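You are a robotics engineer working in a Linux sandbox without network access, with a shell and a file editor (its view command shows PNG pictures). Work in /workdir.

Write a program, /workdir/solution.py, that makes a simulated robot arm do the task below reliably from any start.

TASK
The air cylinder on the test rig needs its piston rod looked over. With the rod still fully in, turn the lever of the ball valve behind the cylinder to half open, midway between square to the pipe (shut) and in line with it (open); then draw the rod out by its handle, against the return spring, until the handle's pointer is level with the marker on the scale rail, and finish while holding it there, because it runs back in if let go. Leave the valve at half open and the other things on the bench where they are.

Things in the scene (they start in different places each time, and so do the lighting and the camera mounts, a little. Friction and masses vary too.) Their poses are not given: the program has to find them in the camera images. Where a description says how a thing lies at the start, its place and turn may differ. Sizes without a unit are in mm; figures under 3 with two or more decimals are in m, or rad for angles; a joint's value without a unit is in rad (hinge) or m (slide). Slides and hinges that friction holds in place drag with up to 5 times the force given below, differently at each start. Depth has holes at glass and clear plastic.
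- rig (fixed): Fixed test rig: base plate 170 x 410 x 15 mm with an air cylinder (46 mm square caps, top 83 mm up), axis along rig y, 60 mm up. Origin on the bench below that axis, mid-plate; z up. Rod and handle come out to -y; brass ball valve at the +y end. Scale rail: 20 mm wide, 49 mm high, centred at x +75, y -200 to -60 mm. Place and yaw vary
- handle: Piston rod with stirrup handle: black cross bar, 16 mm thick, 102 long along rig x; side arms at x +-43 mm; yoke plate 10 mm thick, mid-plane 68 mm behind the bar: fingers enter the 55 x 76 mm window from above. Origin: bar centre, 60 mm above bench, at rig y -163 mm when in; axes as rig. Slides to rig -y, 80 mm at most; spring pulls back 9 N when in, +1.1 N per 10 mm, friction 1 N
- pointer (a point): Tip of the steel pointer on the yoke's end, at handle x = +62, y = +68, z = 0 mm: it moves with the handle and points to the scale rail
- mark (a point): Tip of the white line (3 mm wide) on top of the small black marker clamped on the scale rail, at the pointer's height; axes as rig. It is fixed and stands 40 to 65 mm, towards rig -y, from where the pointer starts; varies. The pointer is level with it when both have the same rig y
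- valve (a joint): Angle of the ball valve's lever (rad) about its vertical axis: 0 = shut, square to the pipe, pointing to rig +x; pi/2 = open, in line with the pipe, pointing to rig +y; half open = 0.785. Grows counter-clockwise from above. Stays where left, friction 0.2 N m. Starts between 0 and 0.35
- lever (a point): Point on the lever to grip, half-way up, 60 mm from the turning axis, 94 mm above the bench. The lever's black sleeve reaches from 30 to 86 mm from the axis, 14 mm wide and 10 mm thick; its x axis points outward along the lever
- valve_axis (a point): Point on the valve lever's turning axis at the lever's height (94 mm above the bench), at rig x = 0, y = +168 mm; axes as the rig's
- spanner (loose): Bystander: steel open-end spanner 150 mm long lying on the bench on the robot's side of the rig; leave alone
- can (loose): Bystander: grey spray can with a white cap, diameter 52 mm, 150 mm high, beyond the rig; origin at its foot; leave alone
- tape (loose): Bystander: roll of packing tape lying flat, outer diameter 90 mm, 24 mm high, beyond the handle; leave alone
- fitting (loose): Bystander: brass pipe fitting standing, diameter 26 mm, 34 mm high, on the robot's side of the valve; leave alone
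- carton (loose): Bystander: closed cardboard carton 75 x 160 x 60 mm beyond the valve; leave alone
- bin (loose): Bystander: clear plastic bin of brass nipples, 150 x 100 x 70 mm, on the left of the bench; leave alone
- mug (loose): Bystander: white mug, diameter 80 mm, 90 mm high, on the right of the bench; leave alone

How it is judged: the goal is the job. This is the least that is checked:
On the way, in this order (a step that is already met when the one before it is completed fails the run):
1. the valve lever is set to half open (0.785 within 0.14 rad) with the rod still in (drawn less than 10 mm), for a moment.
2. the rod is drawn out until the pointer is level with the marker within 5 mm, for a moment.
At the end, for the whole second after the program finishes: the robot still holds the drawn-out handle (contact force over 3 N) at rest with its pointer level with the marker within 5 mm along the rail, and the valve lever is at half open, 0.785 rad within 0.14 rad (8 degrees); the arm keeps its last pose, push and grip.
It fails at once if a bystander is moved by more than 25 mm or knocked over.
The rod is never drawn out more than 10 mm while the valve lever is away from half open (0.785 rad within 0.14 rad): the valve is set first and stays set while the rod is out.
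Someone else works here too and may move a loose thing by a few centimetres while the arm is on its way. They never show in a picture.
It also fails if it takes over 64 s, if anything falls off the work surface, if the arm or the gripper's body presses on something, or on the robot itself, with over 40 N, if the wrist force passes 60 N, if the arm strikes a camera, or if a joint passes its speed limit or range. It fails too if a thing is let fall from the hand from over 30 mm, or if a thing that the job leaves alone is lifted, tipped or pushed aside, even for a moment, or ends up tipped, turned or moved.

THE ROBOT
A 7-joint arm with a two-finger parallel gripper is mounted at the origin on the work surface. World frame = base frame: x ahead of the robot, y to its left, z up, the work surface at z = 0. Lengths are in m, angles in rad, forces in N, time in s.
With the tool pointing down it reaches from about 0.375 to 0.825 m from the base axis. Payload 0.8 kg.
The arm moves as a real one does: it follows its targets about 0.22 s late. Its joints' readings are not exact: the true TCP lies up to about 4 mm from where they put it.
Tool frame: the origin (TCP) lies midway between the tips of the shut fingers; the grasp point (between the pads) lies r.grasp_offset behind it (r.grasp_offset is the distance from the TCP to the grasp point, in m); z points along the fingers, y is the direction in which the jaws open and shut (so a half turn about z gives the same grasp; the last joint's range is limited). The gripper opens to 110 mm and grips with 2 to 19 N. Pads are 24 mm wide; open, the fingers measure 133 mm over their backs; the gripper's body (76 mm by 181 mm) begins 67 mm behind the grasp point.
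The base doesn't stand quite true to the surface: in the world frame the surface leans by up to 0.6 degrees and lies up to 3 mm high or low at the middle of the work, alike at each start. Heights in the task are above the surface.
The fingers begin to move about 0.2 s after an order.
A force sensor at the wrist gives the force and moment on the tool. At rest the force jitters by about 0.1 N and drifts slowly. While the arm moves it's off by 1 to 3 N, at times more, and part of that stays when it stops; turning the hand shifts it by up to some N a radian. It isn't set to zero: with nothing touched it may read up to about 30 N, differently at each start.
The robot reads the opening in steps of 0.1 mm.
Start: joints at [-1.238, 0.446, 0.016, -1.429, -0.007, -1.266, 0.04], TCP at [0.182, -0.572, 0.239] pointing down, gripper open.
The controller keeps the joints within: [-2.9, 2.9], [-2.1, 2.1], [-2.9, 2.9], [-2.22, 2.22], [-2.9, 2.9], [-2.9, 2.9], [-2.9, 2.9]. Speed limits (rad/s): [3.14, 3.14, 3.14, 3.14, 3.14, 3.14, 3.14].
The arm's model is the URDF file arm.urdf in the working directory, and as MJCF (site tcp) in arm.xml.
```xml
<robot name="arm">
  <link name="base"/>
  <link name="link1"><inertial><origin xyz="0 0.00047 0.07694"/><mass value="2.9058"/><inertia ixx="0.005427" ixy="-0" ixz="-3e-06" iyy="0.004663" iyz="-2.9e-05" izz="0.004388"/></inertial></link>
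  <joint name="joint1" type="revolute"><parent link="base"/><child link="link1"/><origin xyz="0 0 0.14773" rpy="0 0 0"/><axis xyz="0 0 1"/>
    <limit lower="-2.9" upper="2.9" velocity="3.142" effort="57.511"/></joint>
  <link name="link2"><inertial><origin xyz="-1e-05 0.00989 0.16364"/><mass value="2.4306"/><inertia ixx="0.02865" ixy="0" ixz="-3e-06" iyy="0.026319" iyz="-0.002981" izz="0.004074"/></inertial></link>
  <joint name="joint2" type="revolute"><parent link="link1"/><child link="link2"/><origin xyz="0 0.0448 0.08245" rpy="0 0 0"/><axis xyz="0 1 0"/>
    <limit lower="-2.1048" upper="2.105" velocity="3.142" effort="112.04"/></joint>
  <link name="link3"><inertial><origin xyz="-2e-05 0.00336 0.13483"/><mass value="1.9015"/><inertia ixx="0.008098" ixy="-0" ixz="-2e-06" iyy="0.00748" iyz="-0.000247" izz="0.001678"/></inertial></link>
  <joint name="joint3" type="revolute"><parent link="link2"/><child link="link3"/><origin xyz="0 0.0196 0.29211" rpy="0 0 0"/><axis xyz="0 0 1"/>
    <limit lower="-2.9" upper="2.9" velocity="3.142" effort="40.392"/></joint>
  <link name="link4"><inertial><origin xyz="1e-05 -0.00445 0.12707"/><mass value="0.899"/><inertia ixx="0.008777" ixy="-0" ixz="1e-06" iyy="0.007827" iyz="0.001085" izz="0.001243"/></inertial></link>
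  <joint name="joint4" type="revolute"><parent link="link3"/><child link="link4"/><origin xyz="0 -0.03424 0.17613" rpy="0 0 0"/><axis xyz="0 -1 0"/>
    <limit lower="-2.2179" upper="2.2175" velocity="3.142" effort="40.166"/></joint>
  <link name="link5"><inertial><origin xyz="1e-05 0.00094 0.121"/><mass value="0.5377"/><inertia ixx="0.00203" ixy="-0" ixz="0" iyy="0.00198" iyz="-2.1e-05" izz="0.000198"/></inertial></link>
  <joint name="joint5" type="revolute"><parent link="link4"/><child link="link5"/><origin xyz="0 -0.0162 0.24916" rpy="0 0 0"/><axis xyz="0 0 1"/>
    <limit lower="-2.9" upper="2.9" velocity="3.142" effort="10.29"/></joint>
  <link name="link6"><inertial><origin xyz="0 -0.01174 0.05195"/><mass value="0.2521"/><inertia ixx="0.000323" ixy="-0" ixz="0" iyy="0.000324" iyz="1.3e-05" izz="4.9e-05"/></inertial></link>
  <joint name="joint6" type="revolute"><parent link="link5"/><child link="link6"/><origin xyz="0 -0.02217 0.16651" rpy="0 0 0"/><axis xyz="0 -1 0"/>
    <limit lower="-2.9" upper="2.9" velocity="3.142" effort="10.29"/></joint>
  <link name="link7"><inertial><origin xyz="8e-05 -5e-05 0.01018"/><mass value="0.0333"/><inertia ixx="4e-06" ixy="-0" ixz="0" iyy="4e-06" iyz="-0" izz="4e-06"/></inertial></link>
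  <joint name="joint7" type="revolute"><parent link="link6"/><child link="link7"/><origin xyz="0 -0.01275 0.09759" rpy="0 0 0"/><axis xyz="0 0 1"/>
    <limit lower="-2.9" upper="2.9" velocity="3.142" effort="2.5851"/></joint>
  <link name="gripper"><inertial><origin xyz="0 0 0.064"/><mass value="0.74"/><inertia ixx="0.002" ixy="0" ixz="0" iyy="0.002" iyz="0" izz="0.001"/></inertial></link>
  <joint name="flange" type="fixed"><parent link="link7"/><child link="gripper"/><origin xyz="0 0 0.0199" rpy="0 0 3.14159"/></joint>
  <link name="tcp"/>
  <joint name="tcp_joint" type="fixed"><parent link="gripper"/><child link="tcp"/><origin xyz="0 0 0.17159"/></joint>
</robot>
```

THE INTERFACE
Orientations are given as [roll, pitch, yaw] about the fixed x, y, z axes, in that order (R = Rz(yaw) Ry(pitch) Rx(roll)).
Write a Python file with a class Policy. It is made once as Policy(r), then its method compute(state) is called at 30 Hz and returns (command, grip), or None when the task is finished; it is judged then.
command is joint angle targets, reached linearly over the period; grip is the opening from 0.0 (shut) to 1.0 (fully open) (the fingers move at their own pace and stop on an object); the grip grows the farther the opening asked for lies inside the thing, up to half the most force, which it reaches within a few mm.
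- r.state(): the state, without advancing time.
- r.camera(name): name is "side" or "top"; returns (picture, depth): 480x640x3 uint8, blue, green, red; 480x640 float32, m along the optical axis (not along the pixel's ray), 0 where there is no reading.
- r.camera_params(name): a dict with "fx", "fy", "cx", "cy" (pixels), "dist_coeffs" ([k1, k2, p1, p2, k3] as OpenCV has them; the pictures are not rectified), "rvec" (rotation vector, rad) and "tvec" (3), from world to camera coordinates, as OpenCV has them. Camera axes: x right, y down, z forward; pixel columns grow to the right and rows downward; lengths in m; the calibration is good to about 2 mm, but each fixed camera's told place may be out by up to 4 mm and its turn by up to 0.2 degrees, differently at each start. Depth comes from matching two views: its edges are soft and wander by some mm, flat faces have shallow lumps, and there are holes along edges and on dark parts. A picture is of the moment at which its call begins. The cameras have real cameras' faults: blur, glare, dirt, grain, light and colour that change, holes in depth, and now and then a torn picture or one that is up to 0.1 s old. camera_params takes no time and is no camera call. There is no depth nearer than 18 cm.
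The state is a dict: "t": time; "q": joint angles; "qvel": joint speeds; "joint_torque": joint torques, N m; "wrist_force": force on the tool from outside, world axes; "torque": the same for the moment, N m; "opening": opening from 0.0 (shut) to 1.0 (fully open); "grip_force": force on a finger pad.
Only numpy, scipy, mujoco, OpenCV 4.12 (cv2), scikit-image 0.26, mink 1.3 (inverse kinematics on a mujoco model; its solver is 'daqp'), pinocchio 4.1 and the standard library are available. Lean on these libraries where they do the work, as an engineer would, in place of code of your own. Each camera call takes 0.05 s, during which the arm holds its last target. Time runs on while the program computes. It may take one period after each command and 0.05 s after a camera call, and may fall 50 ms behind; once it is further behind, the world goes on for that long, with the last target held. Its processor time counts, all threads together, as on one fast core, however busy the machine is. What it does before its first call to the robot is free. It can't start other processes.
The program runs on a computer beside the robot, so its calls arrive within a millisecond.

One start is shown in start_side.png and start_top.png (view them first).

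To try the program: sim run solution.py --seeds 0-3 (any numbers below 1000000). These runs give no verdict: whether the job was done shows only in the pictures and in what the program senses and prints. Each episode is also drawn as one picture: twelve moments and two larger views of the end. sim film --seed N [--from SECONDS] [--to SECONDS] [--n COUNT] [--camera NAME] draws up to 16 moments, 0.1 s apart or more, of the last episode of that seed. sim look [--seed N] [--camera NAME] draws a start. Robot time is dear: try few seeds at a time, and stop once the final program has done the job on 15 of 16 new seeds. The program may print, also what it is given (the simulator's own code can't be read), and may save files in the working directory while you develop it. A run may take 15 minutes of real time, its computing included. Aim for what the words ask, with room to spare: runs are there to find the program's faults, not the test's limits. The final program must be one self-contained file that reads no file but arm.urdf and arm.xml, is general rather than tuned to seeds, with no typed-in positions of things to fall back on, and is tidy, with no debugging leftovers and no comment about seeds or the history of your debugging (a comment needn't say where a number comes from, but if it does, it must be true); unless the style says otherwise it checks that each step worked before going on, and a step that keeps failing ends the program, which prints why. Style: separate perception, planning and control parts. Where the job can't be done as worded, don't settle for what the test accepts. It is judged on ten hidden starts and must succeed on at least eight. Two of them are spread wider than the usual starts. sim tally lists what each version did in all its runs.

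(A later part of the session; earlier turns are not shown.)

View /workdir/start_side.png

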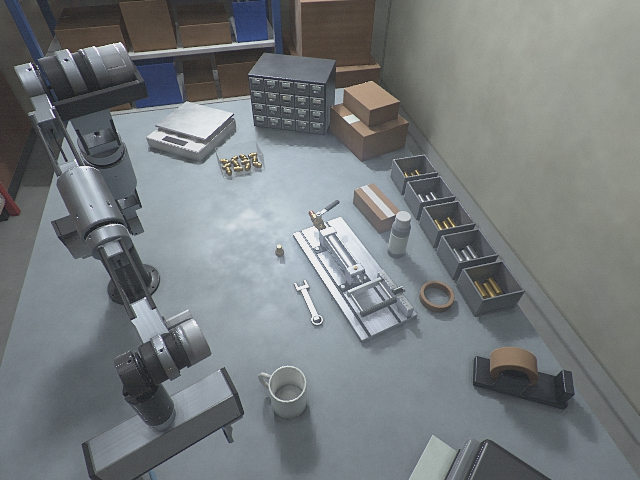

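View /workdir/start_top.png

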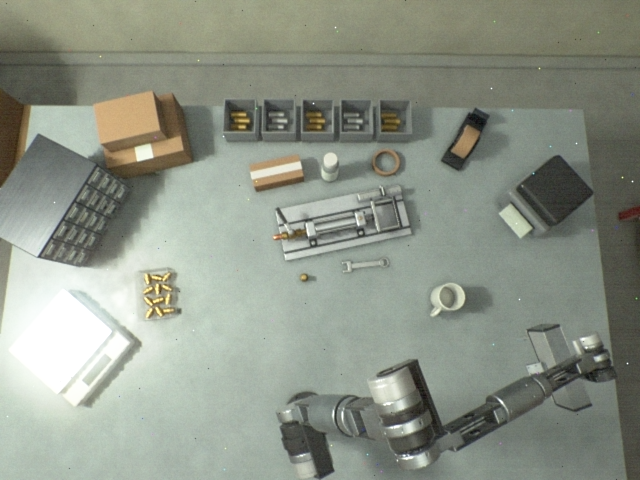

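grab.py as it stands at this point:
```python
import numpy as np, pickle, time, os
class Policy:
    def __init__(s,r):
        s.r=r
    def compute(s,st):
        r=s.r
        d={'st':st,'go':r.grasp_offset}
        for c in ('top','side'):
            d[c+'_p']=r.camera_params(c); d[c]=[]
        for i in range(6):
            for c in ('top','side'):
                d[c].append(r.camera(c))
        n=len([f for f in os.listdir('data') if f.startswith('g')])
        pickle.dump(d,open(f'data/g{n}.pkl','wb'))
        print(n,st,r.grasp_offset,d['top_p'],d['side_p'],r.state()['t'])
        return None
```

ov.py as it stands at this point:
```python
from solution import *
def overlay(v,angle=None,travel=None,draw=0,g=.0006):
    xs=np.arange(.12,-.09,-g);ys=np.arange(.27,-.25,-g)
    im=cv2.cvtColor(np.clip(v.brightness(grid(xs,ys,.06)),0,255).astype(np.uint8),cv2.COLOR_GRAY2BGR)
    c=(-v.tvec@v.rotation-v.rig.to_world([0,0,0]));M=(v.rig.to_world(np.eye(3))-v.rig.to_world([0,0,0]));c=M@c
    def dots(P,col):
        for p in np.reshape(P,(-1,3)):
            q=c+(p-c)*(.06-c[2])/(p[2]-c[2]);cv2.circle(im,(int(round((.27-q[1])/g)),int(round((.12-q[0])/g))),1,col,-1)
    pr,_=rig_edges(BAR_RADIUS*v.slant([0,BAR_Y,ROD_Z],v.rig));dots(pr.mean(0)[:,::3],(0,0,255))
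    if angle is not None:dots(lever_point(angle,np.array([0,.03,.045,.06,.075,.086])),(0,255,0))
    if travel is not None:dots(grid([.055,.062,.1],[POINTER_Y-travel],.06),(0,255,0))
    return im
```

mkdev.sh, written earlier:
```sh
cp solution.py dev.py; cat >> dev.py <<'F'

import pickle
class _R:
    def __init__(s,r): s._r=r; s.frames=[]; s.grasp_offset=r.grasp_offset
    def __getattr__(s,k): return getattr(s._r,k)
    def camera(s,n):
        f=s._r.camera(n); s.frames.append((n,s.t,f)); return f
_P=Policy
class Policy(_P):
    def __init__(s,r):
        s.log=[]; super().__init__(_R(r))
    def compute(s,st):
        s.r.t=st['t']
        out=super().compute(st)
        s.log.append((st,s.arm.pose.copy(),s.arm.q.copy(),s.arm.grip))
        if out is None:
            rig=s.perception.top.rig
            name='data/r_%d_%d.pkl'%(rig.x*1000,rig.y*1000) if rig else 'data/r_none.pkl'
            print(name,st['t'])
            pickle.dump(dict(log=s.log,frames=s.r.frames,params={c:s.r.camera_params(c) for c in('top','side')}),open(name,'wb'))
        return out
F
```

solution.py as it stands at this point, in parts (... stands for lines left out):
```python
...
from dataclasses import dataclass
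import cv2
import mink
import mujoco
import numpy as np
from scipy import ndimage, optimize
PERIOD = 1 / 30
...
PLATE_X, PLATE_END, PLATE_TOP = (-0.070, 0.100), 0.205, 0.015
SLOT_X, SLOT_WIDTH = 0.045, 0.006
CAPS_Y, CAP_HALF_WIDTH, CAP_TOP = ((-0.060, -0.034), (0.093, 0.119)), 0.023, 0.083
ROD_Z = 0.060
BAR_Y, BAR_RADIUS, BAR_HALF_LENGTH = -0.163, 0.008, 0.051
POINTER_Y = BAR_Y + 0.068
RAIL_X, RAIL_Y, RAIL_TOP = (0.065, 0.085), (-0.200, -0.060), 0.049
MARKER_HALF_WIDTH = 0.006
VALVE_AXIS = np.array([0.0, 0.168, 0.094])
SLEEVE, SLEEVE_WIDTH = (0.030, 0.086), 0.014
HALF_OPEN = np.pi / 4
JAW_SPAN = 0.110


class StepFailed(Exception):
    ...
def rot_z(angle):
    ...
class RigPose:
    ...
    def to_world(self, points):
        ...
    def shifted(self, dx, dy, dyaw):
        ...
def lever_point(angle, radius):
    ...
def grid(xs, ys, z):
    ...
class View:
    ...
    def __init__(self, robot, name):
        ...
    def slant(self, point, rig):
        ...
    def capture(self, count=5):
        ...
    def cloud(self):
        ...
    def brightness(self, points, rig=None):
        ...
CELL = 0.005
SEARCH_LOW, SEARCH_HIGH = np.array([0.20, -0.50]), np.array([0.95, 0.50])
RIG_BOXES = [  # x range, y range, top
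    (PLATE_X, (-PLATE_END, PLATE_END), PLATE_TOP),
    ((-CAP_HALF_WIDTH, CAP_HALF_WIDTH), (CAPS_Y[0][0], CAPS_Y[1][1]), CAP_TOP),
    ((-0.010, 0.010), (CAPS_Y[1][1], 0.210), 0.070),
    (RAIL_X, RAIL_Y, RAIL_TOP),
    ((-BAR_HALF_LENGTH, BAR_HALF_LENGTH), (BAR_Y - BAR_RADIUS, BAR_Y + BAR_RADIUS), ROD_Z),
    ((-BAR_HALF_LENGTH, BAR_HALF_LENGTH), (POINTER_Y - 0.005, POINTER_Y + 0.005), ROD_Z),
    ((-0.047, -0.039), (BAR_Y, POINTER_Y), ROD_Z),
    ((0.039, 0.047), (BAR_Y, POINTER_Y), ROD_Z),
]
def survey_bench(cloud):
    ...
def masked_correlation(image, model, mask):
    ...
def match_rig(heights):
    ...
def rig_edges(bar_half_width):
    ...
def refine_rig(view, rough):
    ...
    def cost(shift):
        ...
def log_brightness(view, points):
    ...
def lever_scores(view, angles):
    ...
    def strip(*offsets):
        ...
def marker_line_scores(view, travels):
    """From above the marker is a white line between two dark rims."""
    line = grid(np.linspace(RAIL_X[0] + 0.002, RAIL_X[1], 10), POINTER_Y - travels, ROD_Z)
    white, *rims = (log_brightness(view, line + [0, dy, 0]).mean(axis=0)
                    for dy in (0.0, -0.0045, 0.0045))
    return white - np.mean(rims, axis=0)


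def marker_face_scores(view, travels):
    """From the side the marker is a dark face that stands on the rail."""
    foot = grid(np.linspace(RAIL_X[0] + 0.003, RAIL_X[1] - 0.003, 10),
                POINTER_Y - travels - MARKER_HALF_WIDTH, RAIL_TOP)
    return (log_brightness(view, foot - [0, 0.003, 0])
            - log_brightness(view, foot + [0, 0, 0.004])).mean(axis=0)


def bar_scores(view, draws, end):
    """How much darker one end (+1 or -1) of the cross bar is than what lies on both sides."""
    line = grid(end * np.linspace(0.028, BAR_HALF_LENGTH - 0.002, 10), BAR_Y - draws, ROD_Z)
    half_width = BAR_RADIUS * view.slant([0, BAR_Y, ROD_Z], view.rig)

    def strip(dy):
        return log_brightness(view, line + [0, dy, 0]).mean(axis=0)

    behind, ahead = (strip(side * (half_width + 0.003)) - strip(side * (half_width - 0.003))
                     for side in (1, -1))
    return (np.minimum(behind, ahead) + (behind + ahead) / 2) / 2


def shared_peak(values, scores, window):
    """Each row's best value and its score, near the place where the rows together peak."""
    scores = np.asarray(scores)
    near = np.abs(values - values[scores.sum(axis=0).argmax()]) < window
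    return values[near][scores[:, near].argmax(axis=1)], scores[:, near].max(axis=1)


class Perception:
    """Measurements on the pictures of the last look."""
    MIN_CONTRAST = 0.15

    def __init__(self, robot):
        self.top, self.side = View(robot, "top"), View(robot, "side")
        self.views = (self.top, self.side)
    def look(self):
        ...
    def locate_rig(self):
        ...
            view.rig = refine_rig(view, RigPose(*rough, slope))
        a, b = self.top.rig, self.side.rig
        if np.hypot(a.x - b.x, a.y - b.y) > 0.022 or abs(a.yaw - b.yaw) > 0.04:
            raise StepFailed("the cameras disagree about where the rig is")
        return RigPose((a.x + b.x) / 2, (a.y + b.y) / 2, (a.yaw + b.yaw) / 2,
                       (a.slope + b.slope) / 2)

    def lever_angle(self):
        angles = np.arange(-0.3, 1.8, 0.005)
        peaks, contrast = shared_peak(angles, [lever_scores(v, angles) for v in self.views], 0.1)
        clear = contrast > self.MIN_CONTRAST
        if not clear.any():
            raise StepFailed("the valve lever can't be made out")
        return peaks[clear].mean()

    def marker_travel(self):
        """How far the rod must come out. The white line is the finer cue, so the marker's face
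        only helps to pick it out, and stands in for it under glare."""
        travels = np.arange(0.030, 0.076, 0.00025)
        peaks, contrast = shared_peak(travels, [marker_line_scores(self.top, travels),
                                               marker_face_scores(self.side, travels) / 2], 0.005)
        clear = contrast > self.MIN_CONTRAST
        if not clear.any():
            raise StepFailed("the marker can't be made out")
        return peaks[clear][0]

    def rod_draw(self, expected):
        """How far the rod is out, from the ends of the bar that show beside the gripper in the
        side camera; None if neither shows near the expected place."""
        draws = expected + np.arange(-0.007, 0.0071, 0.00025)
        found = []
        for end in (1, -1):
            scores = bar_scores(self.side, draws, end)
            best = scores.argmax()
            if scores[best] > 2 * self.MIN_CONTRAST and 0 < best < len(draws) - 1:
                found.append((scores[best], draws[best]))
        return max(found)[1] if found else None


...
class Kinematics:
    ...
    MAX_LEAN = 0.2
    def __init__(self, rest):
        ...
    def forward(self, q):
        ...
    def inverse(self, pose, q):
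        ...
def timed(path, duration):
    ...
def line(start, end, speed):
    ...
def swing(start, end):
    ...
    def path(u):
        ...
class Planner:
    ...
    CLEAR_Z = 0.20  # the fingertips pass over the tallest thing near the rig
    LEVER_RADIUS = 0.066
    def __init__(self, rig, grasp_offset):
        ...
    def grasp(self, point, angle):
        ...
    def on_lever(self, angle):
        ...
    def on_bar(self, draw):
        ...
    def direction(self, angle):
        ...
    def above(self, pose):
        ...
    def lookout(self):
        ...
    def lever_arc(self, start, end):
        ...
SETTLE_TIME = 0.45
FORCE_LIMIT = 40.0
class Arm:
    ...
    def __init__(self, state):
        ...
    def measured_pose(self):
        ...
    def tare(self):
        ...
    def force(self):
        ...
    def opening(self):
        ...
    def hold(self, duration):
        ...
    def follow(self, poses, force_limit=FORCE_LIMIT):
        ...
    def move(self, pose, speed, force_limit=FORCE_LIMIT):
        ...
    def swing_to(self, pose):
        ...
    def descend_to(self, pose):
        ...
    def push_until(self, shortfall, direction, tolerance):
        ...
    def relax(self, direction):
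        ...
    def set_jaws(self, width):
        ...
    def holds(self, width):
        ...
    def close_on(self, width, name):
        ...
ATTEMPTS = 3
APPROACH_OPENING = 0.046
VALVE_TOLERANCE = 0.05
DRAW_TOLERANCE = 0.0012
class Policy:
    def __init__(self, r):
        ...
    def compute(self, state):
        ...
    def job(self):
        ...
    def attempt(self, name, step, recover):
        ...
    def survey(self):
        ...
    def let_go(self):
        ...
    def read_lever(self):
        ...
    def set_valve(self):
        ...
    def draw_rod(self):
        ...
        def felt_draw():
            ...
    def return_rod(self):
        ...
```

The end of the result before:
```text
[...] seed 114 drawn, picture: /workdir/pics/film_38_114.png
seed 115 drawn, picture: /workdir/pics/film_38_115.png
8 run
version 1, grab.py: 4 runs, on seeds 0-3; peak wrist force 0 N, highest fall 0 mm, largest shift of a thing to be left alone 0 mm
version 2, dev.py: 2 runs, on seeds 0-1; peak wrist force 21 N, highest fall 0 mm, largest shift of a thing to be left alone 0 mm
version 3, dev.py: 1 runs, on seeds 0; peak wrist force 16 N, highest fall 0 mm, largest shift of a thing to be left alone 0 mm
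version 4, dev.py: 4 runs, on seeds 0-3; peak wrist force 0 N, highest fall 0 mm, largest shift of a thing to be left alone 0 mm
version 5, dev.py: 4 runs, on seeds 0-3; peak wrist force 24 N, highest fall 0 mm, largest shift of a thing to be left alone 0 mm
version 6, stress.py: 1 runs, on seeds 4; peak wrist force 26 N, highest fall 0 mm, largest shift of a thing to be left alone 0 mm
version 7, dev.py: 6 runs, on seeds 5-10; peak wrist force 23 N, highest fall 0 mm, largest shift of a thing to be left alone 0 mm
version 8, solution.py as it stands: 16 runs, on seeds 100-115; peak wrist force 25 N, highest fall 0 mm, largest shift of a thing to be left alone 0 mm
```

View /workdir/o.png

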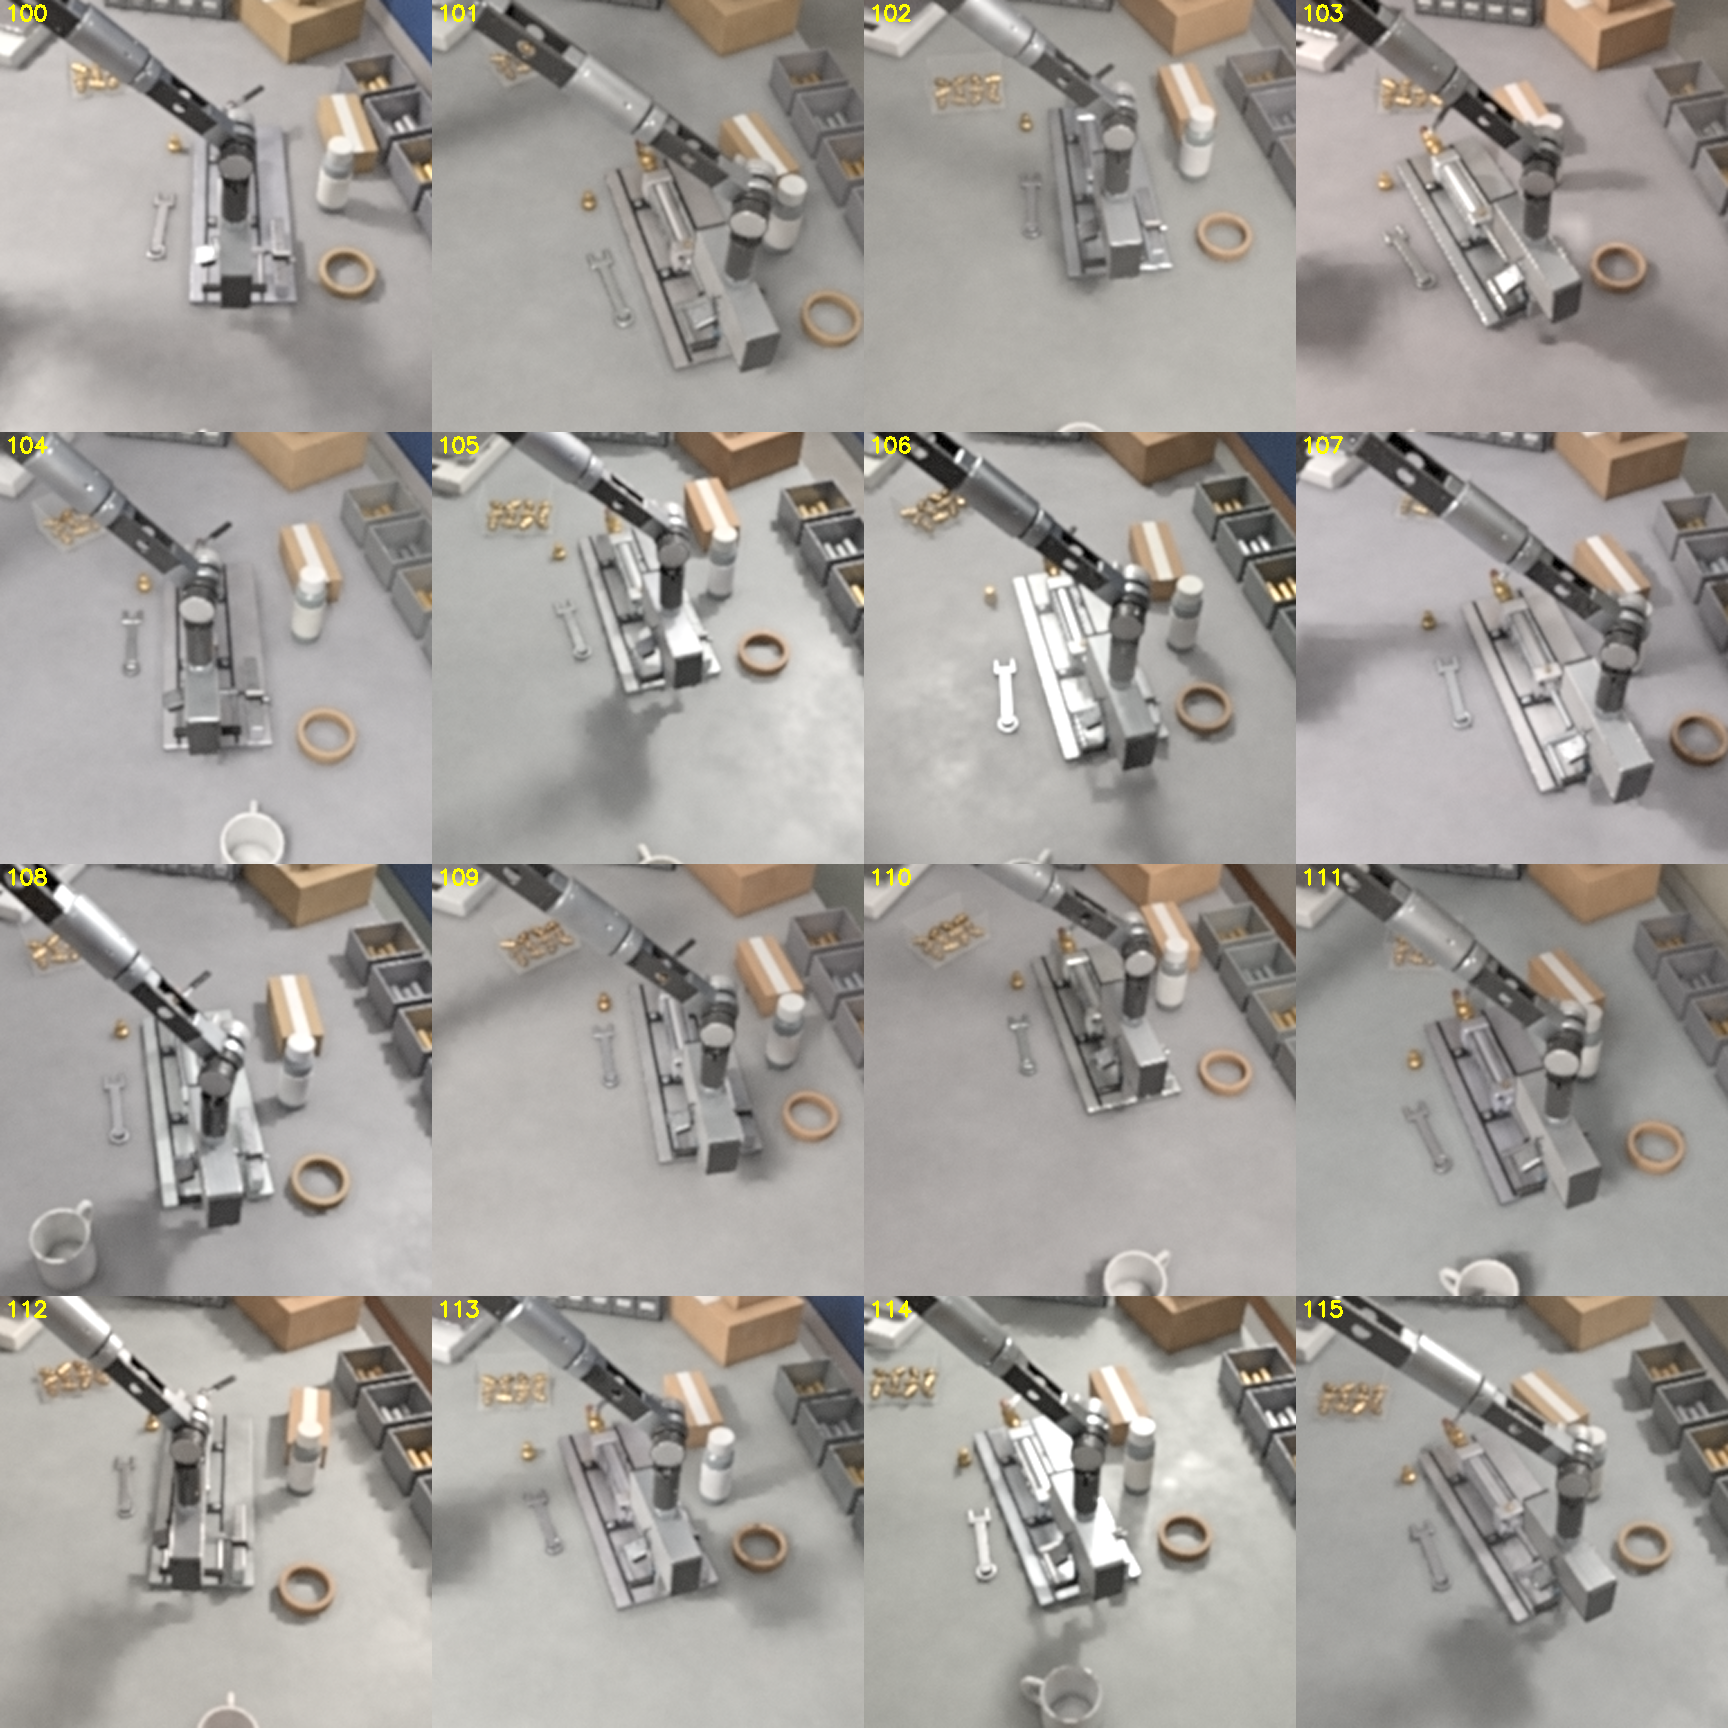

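```bash
cd /workdir; sim run grab.py --seeds 115 | head -1; cat > t5.py <<'E'
from ov import *
import pickle
class R:
    def __init__(s,d):s.d=d;s.i=0
    def camera_params(s,c):return s.d[c+'_p']
    def camera(s,c):s.i+=1;return s.d[c][s.i%6]
d=pickle.load(open('data/g4.pkl','rb'));p=Perception(R(d));p.look();p.locate_rig()
T=np.arange(.03,.076,.001);np.set_printoptions(precision=2,suppress=True,linewidth=200)
print(np.c_[T*1e3,marker_line_scores(p.top,T),marker_face_scores(p.side,T)/2].T)
a=np.hstack([overlay(v,None,.062) for v in p.views])
b=np.hstack([cv2.cvtColor(np.clip(v.brightness(grid(np.arange(.11,.02,-.0002),np.arange(-.05,-.25,-.0002),.06)),0,255).astype(np.uint8),cv2.COLOR_GRAY2BGR)[:,:867] for v in p.views])
cv2.imwrite('o.png',np.vstack([a,b]))
E
python3 t5.py
```

View /workdir/o.png

```text
seed 115: ran (1.9 s)
[[30.   31.   32.   33.   34.   35.   36.   37.   38.   39.   40.   41.   42.   43.   44.   45.   46.   47.   48.   49.   50.   51.   52.   53.   54.   55.   56.   57.   58.   59.   60.   61.
  62.   63.   64.   65.   66.   67.   68.   69.   70.   71.   72.   73.   74.   75.  ]
 [ 0.    0.01  0.02  0.01  0.01  0.    0.   -0.   -0.   -0.01 -0.01 -0.01 -0.01 -0.01 -0.    0.    0.01  0.03  0.06  0.09  0.12  0.12  0.09  0.03 -0.05 -0.13 -0.19 -0.21 -0.17 -0.09  0.02  0.11
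   0.15  0.11  0.02 -0.07 -0.14 -0.15 -0.1  -0.03  0.03  0.06  0.07  0.06  0.05  0.04]
 [-0.   -0.   -0.   -0.01 -0.01 -0.01 -0.02 -0.02 -0.02 -0.02 -0.02 -0.02 -0.01  0.01  0.04  0.05  0.05  0.01 -0.06 -0.12 -0.17 -0.17 -0.14 -0.08 -0.03 -0.01 -0.01 -0.01 -0.01  0.01  0.04  0.08
   0.11  0.12  0.1   0.07  0.04  0.03  0.03  0.03  0.03  0.02  0.01 -0.   -0.01 -0.  ]]
```

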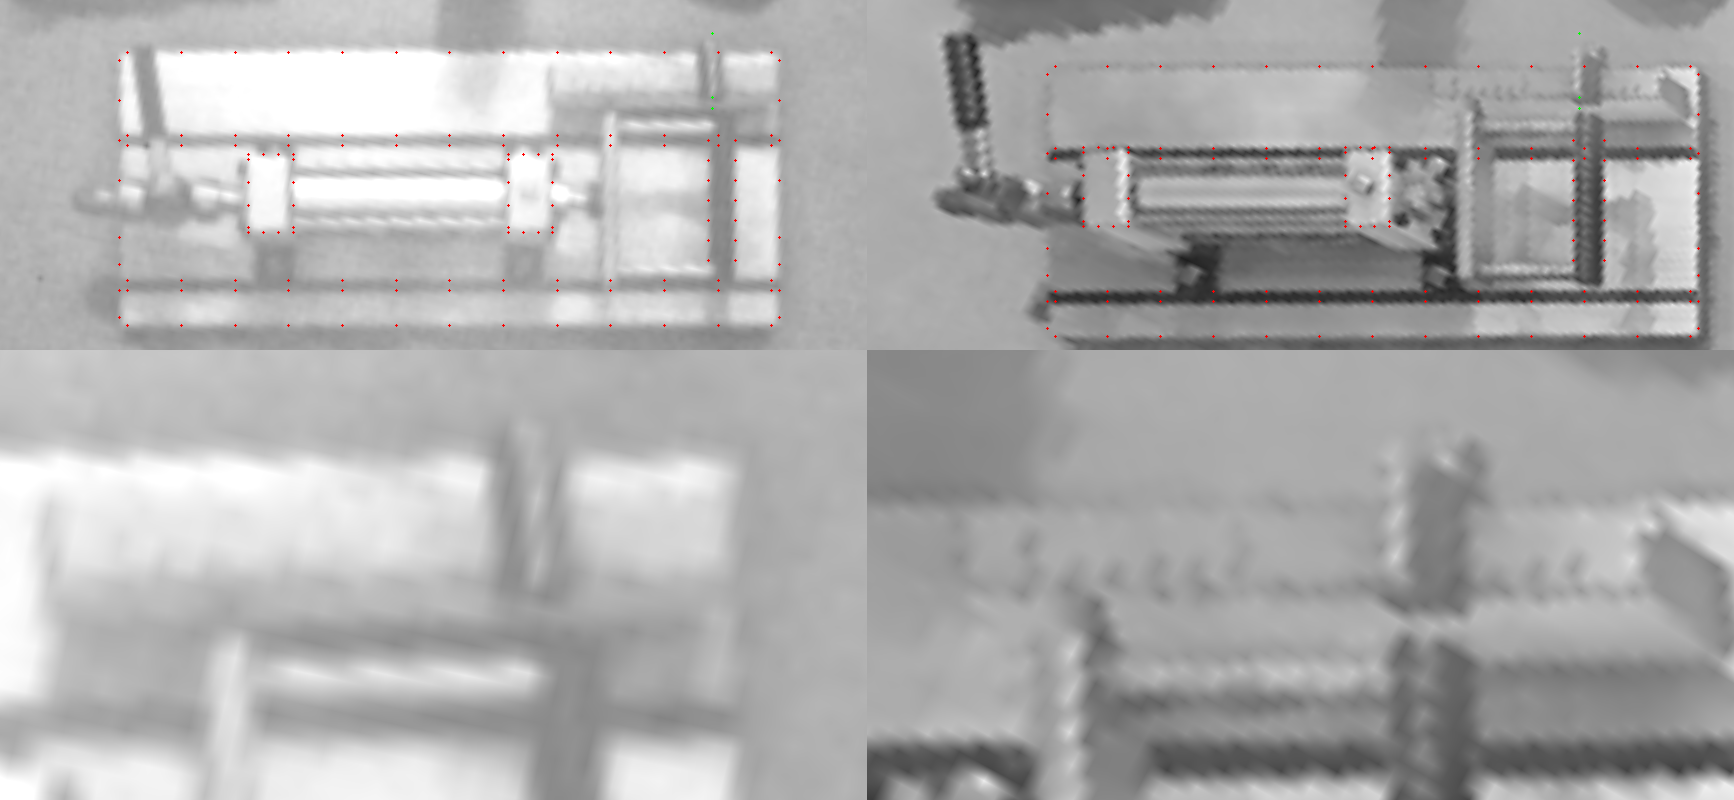

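```bash
cd /workdir; python3 - <<'E'
s=open('solution.py').read()
def rep(a,b):
    global s
    assert s.count(a)==1,a
    s=s.replace(a,b)
rep("return white - np.mean(rims, axis=0)","return white - np.max(rims, axis=0)")
rep("    MIN_CONTRAST = 0.15\n","    LEVER_CONTRAST, MARKER_CONTRAST, BAR_CONTRAST = 0.15, 0.06, 0.3  # the least that is believed\n")
rep('''> self.MIN_CONTRAST
        if not clear.any():
            raise StepFailed("the valve''','''> self.LEVER_CONTRAST
        if not clear.any():
            raise StepFailed("the valve''')
rep("2 * self.MIN_CONTRAST","self.BAR_CONTRAST")
rep("self.MIN_CONTRAST","self.MARKER_CONTRAST")
rep('''        peaks, contrast = shared_peak(travels, [marker_line_scores(self.top, travels),
                                               marker_face_scores(self.side, travels) / 2], 0.005)
''','''        scores = [marker_line_scores(self.top, travels), marker_face_scores(self.side, travels) / 2]
        peaks, contrast = shared_peak(travels, scores, 0.005)
''')
open('solution.py','w').write(s)
E
awk 'length>100' solution.py; cat > t6.py <<'E'
import sys,glob;sys.argv=sys.argv[:1]
exec(open('chk.py').read().split('tiles=[]')[0])
class G:
    def __init__(s,d):s.d=d;s.i=0
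    def camera_params(s,c):return s.d[c+'_p']
    def camera(s,c):s.i+=1;return s.d[c][s.i%6]
T=np.arange(.03,.076,.00025)
for f in sorted(glob.glob('data/g*.pkl')+glob.glob('data/r_*')+['data/stress.pkl']):
    d=pickle.load(open(f,'rb'))
    if 'frames' in d:r=R(d);r.at(d['frames'][0][1])
    else:r=G(d)
    p=Perception(r);p.look();p.locate_rig();t=p.marker_travel();far=abs(T-t)>.005
    a,b=marker_line_scores(p.top,T),marker_face_scores(p.side,T)/2
    print(f,'%.2f top %.2f (else %.2f) side %.2f at %.2f (else %.2f)'%(t*1e3,a[~far].max(),a[far].max(),b[~far].max(),T[b.argmax()]*1e3,b[far].max()))
E
python3 t6.py
```

```text
data/g0.pkl 54.50 top 0.48 (else -0.00) side 0.75 at 54.25 (else 0.05)
data/g1.pkl 46.75 top 0.45 (else -0.00) side 0.46 at 50.50 (else 0.39)
data/g2.pkl 41.75 top 0.48 (else 0.03) side 0.48 at 42.00 (else 0.12)
data/g3.pkl 54.75 top 0.45 (else 0.00) side 0.32 at 55.50 (else 0.24)
data/g4.pkl 62.00 top 0.11 (else 0.01) side 0.12 at 62.75 (else 0.05)
data/r_476_88.pkl 43.00 top 0.37 (else -0.01) side 0.26 at 42.75 (else 0.07)
data/r_486_137.pkl 43.25 top 0.30 (else 0.01) side 0.47 at 43.50 (else 0.07)
data/r_493_89.pkl 54.00 top 0.45 (else 0.04) side 0.59 at 53.25 (else 0.06)
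data/r_503_-65.pkl 49.25 top 0.38 (else 0.00) side 0.34 at 49.75 (else 0.11)
data/r_514_110.pkl 56.00 top 0.35 (else 0.00) side 0.25 at 36.00 (else 0.25)
data/r_567_-35.pkl 62.25 top 0.43 (else 0.00) side 0.24 at 43.75 (else 0.27)
data/stress.pkl 46.25 top 0.25 (else -0.01) side 0.40 at 48.50 (else 0.20)
```

```bash
cd /workdir; python3 - <<'E'
s=open('solution.py').read()
def rep(a,b):
    global s
    assert s.count(a)==1,a
    s=s.replace(a,b)
def cut(a,b,new=''):
    global s
    i=s.index(a);j=s.index(b,i);s=s[:i]+new+s[j:]
cut("def marker_face_scores","def bar_scores")
cut("def shared_peak","class Perception")
rep("MARKER_HALF_WIDTH = 0.006\n","")
rep("0.15, 0.06, 0.3","0.15, 0.04, 0.3")
s=s.replace("marker_line_scores","marker_scores")
cut("    def lever_angle","    def rod_draw",'''    def lever_angle(self):
        """The mean of what the cameras find near the angle that suits both best."""
        angles = np.arange(-0.3, 1.8, 0.005)
        scores = np.array([lever_scores(view, angles) for view in self.views])
        near = np.abs(angles - angles[scores.sum(axis=0).argmax()]) < 0.1
        clear = scores[:, near].max(axis=1) > self.LEVER_CONTRAST
        if not clear.any():
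            raise StepFailed("the valve lever can't be made out")
        return angles[near][scores[:, near].argmax(axis=1)][clear].mean()

    def marker_travel(self):
        """How far the rod must come out: from the pointer's start to the marker's white line."""
        travels = np.arange(0.030, 0.076, 0.00025)
        scores = marker_scores(self.top, travels)
        travel = travels[scores.argmax()]
        rival = scores[np.abs(travels - travel) > 0.005].max()
        if scores.max() < max(self.MARKER_CONTRAST, 1.5 * rival):
            raise StepFailed("the marker can't be made out")
        return travel

''')
open('solution.py','w').write(s)
E
sed -i 's/^    a,b=.*//; s/^    print(f,.*/    print(f,round(t*1e3,2),round(p.lever_angle(),3))/' t6.py; python3 t6.py && sim run solution.py --seeds 200-207 | grep -v drawn
```

```text
data/g0.pkl 54.5 0.035
data/g1.pkl 46.75 -0.005
data/g2.pkl 41.75 0.258
data/g3.pkl 54.75 0.115
data/g4.pkl 62.0 0.145
data/r_476_88.pkl 43.0 0.313
data/r_486_137.pkl 43.25 0.295
data/r_493_89.pkl 54.0 0.078
data/r_503_-65.pkl 49.25 0.115
data/r_514_110.pkl 56.0 0.123
data/r_567_-35.pkl 62.25 0.298
data/stress.pkl 46.25 0.078
seed 200: ran (28.87 s, 0.86 s of it while the program computed)
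  peaks (forces smoothed over 0.04 s; joint_speed as a share of its limit): {'wrist_N': 19.49, 'joint_speed': 0.32}
  printed:
    Valve set: the lever stands at 0.78 rad
    Holding the rod out: 51.0 mm by the joints, 50.2 mm seen; the marker is at 51.0 mm
seed 201: ran (27.74 s, 0.46 s of it while the program computed)
  peaks (forces smoothed over 0.04 s; joint_speed as a share of its limit): {'wrist_N': 23.47, 'joint_speed': 0.32}
  printed:
    Valve set: the lever stands at 0.78 rad
    Holding the rod out: 52.7 mm by the joints, 52.5 mm seen; the marker is at 52.8 mm
seed 202: ran (27.68 s, 0.4 s of it while the program computed)
  peaks (forces smoothed over 0.04 s; joint_speed as a share of its limit): {'wrist_N': 23.74, 'joint_speed': 0.32}
  printed:
    Valve set: the lever stands at 0.75 rad
    Holding the rod out: 54.4 mm by the joints, 54.7 mm seen; the marker is at 54.5 mm
seed 203: ran (30.37 s, 0.45 s of it while the program computed)
  peaks (forces smoothed over 0.04 s; joint_speed as a share of its limit): {'wrist_N': 18.87, 'joint_speed': 0.32}
  printed:
    Valve set: the lever stands at 0.82 rad
    Holding the rod out: 44.5 mm by the joints, 44.2 mm seen; the marker is at 44.5 mm
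seed 204: ran (27.37 s, 0.42 s of it while the program computed)
  peaks (forces smoothed over 0.04 s; joint_speed as a share of its limit): {'wrist_N': 25.43, 'joint_speed': 0.32}
  printed:
    Valve set: the lever stands at 0.74 rad
    Holding the rod out: 60.7 mm by the joints, 60.2 mm seen; the marker is at 60.8 mm
seed 205: ran (30.32 s, 0.6 s of it while the program computed)
  peaks (forces smoothed over 0.04 s; joint_speed as a share of its limit): {'wrist_N': 23.84, 'joint_speed': 0.32}
  printed:
    Valve set: the lever stands at 0.78 rad
    Holding the rod out: 61.1 mm by the joints, 60.1 mm seen; the marker is at 61.3 mm
seed 206: ran (28.92 s, 0.47 s of it while the program computed)
  peaks (forces smoothed over 0.04 s; joint_speed as a share of its limit): {'wrist_N': 21.15, 'joint_speed': 0.32}
  printed:
    Valve set: the lever stands at 0.75 rad
    Holding the rod out: 62.5 mm by the joints, 61.7 mm seen; the marker is at 62.5 mm
seed 207: ran (41.31 s, 0.49 s of it while the program computed)
  peaks (forces smoothed over 0.04 s; joint_speed as a share of its limit): {'wrist_N': 23.27, 'joint_speed': 0.32}
  printed:
    Try 1 to set the valve: the lever stands at 0.84 rad
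    Valve set: the lever stands at 0.80 rad
    Holding the rod out: 53.2 mm by the joints, 52.4 mm seen; the marker is at 53.3 mm
8 run
```

```bash
cd /workdir; sim run solution.py --seeds 208-215 | grep -v drawn; sim tally | tail -2; grep -n "DEV\|seed\|print(" solution.py; python3 - <<'E'
import cv2,glob,numpy as np
T=[]
for s in range(200,216):
    im=cv2.imread(sorted(glob.glob(f'pics/film_*_{s}.png'))[-1])
    t=cv2.resize(im[790:990,180:420],None,fx=1.8,fy=1.8,interpolation=cv2.INTER_CUBIC);cv2.putText(t,str(s),(5,20),0,.7,(0,255,255),2);T.append(t)
cv2.imwrite('o.png',np.vstack([np.hstack(T[i:i+4]) for i in range(0,16,4)]))
E
```

View /workdir/o.png

```text
seed 208: ran (26.52 s, 0.54 s of it while the program computed)
  peaks (forces smoothed over 0.04 s; joint_speed as a share of its limit): {'wrist_N': 22.01, 'joint_speed': 0.32}
  printed:
    Valve set: the lever stands at 0.74 rad
    Holding the rod out: 45.7 mm by the joints, 45.0 mm seen; the marker is at 45.8 mm
seed 209: ran (35.7 s, 0.42 s of it while the program computed)
  peaks (forces smoothed over 0.04 s; joint_speed as a share of its limit): {'wrist_N': 23.34, 'joint_speed': 0.32}
  printed:
    Try 1 to set the valve: the lever stands at 0.73 rad
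    Valve set: the lever stands at 0.80 rad
    Holding the rod out: 46.5 mm by the joints, 47.0 mm seen; the marker is at 46.8 mm
seed 210: ran (5.83 s, 1.43 s of it while the program computed)
  peaks (forces smoothed over 0.04 s; joint_speed as a share of its limit): {'wrist_N': 0.02, 'joint_speed': 0.0}
  printed:
    Try 1 to survey the rig: the marker can't be made out
    Try 2 to survey the rig: the marker can't be made out
    Try 3 to survey the rig: the marker can't be made out
    Stopped: could not survey the rig in 3 tries
seed 211: ran (28.57 s, 0.55 s of it while the program computed)
  peaks (forces smoothed over 0.04 s; joint_speed as a share of its limit): {'wrist_N': 20.26, 'joint_speed': 0.32}
  printed:
    Valve set: the lever stands at 0.79 rad
    Holding the rod out: 40.0 mm by the joints, 40.0 mm seen; the marker is at 40.0 mm
seed 212: ran (39.33 s, 0.51 s of it while the program computed)
  peaks (forces smoothed over 0.04 s; joint_speed as a share of its limit): {'wrist_N': 24.01, 'joint_speed': 0.31}
  printed:
    Try 1 to set the valve: the lever stands at 0.73 rad
    Valve set: the lever stands at 0.80 rad
    Holding the rod out: 62.5 mm by the joints, hidden from the camera; the marker is at 62.5 mm
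seed 213: ran (29.85 s, 0.43 s of it while the program computed)
  peaks (forces smoothed over 0.04 s; joint_speed as a share of its limit): {'wrist_N': 21.35, 'joint_speed': 0.32}
  printed:
    Valve set: the lever stands at 0.84 rad
    Holding the rod out: 43.7 mm by the joints, 43.2 mm seen; the marker is at 43.8 mm
seed 214: ran (27.52 s, 0.5 s of it while the program computed)
  peaks (forces smoothed over 0.04 s; joint_speed as a share of its limit): {'wrist_N': 22.4, 'joint_speed': 0.31}
  printed:
    Valve set: the lever stands at 0.82 rad
    Holding the rod out: 44.0 mm by the joints, 43.2 mm seen; the marker is at 44.5 mm
seed 215: ran (26.92 s, 0.43 s of it while the program computed)
  peaks (forces smoothed over 0.04 s; joint_speed as a share of its limit): {'wrist_N': 25.0, 'joint_speed': 0.31}
  printed:
    Valve set: the lever stands at 0.80 rad
    Holding the rod out: 63.7 mm by the joints, 64.5 mm seen; the marker is at 64.3 mm
8 run
version 8, solution.py: 16 runs, on seeds 100-115; peak wrist force 25 N, highest fall 0 mm, largest shift of a thing to be left alone 0 mm
version 9, solution.py as it stands: 16 runs, on seeds 200-215; peak wrist force 25 N, highest fall 0 mm, largest shift of a thing to be left alone 0 mm
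528:            print(f"Stopped: {reason}")
542:                print(f"Try {count} to {name}: {reason}")
583:        print(f"Valve set: the lever stands at {self.lever:.2f} rad")
611:                print(f"Holding the rod out: {felt * 1e3:.1f} mm by the joints, {by_eye}; "
```

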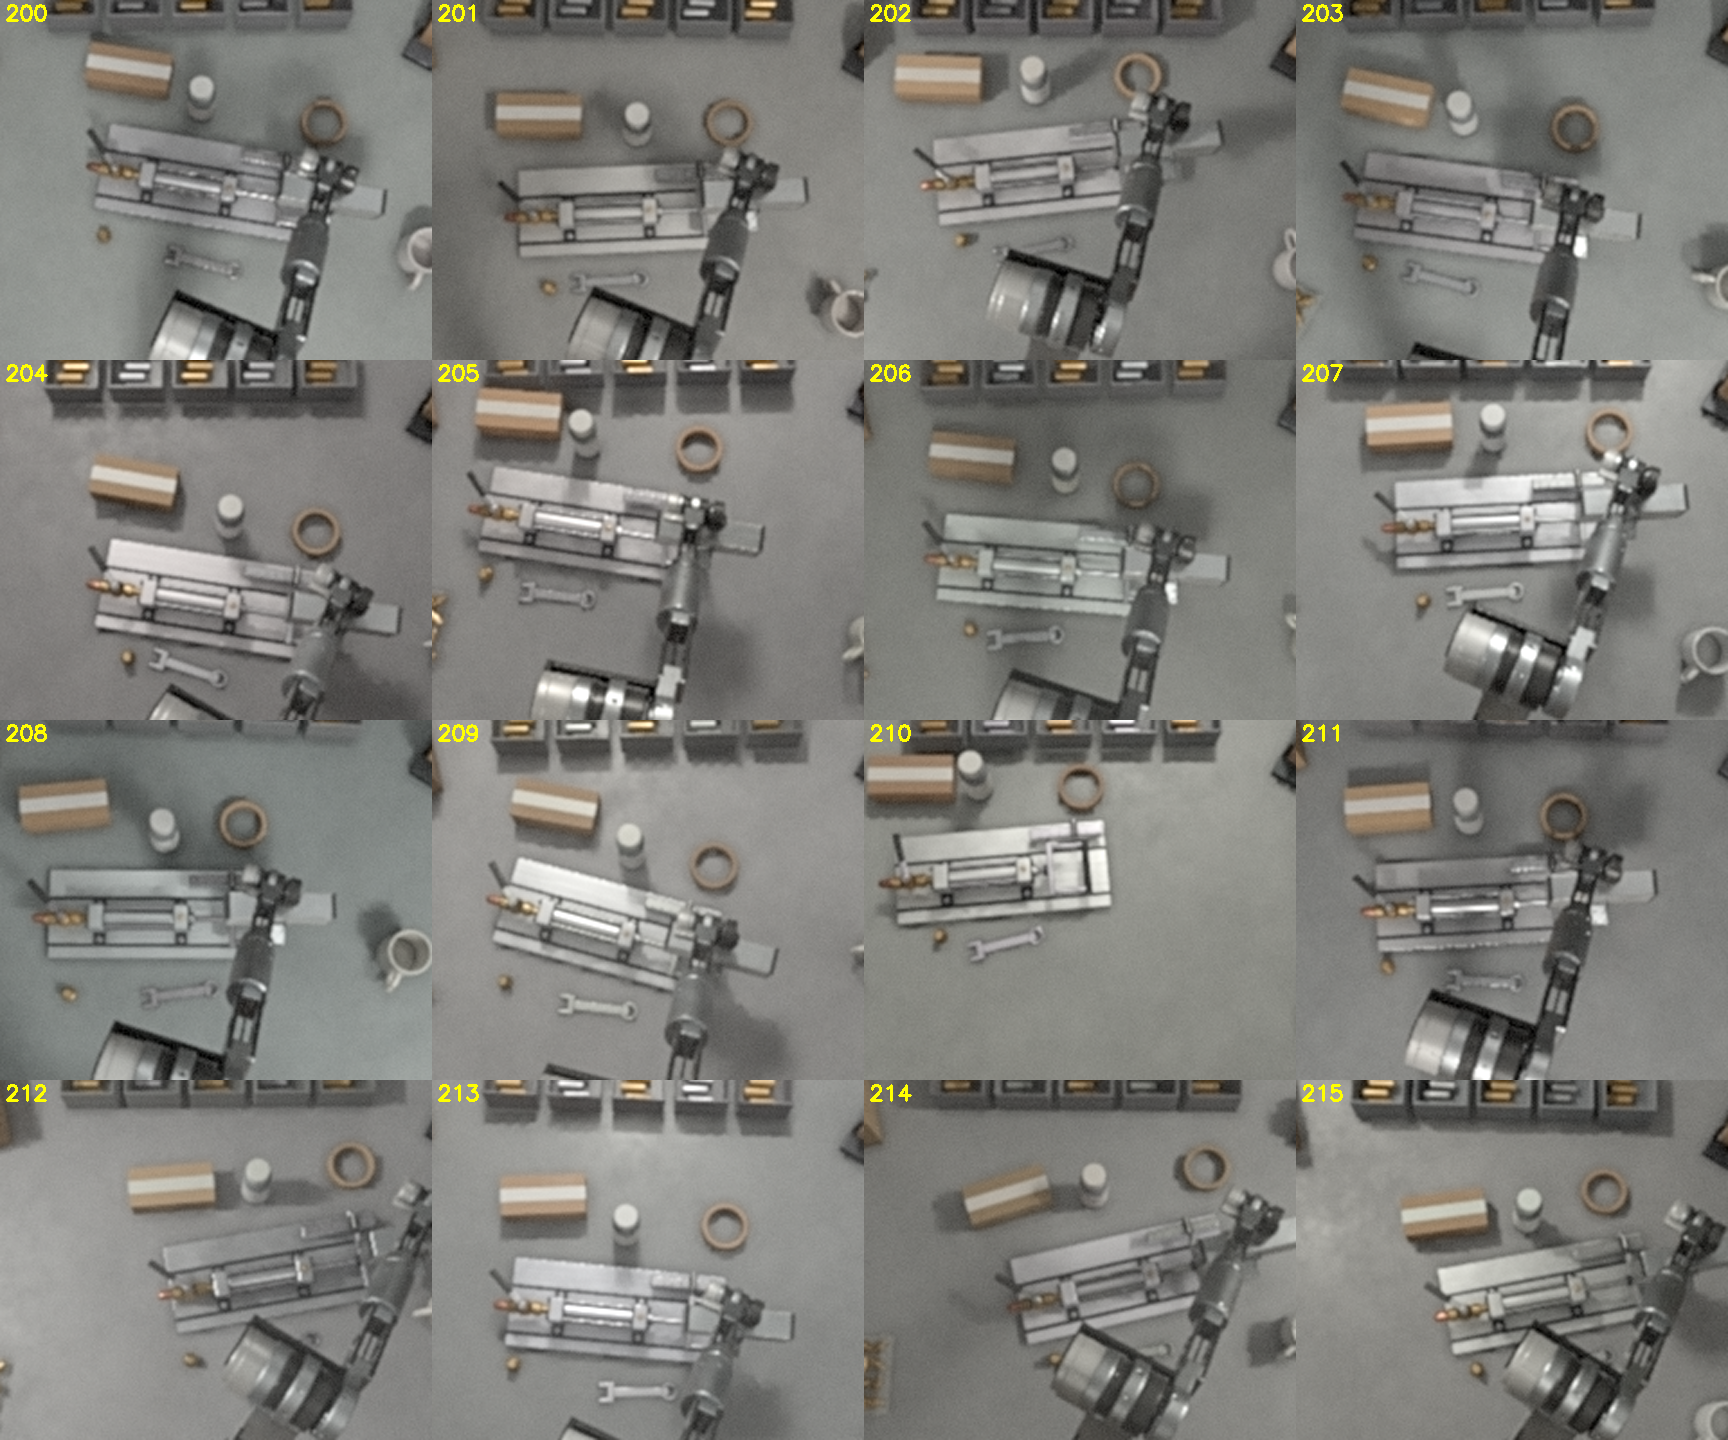

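```bash
cd /workdir; f=$(sim look --seed 210 --camera top | sed 's/.*: //'); python3 -c "
import cv2;i=cv2.imread('$f');print(i.shape);cv2.imwrite('o.png',cv2.resize(i[130:250,190:390],None,fx=6,fy=6,interpolation=cv2.INTER_CUBIC))"; mkdir -p dev; mv grab.py view.py per.py t?.py tr.py ov.py chk.py dev.py stress.py mkdev.sh v?.png a.png data dev/; sim tally | tail -1
```

View /workdir/o.png

```text
(480, 640, 3)
version 9, solution.py as it stands: 16 runs, on seeds 200-215; peak wrist force 25 N, highest fall 0 mm, largest shift of a thing to be left alone 0 mm
mv: cannot stat 'tr.py': No such file or directory
```

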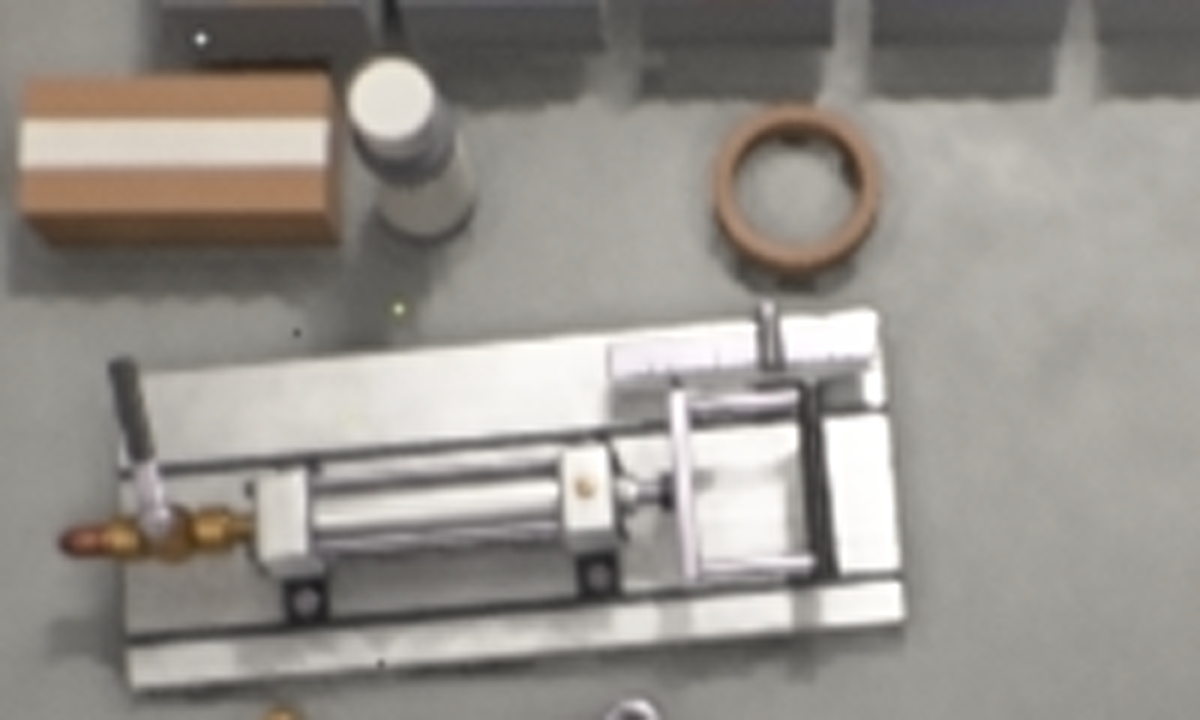

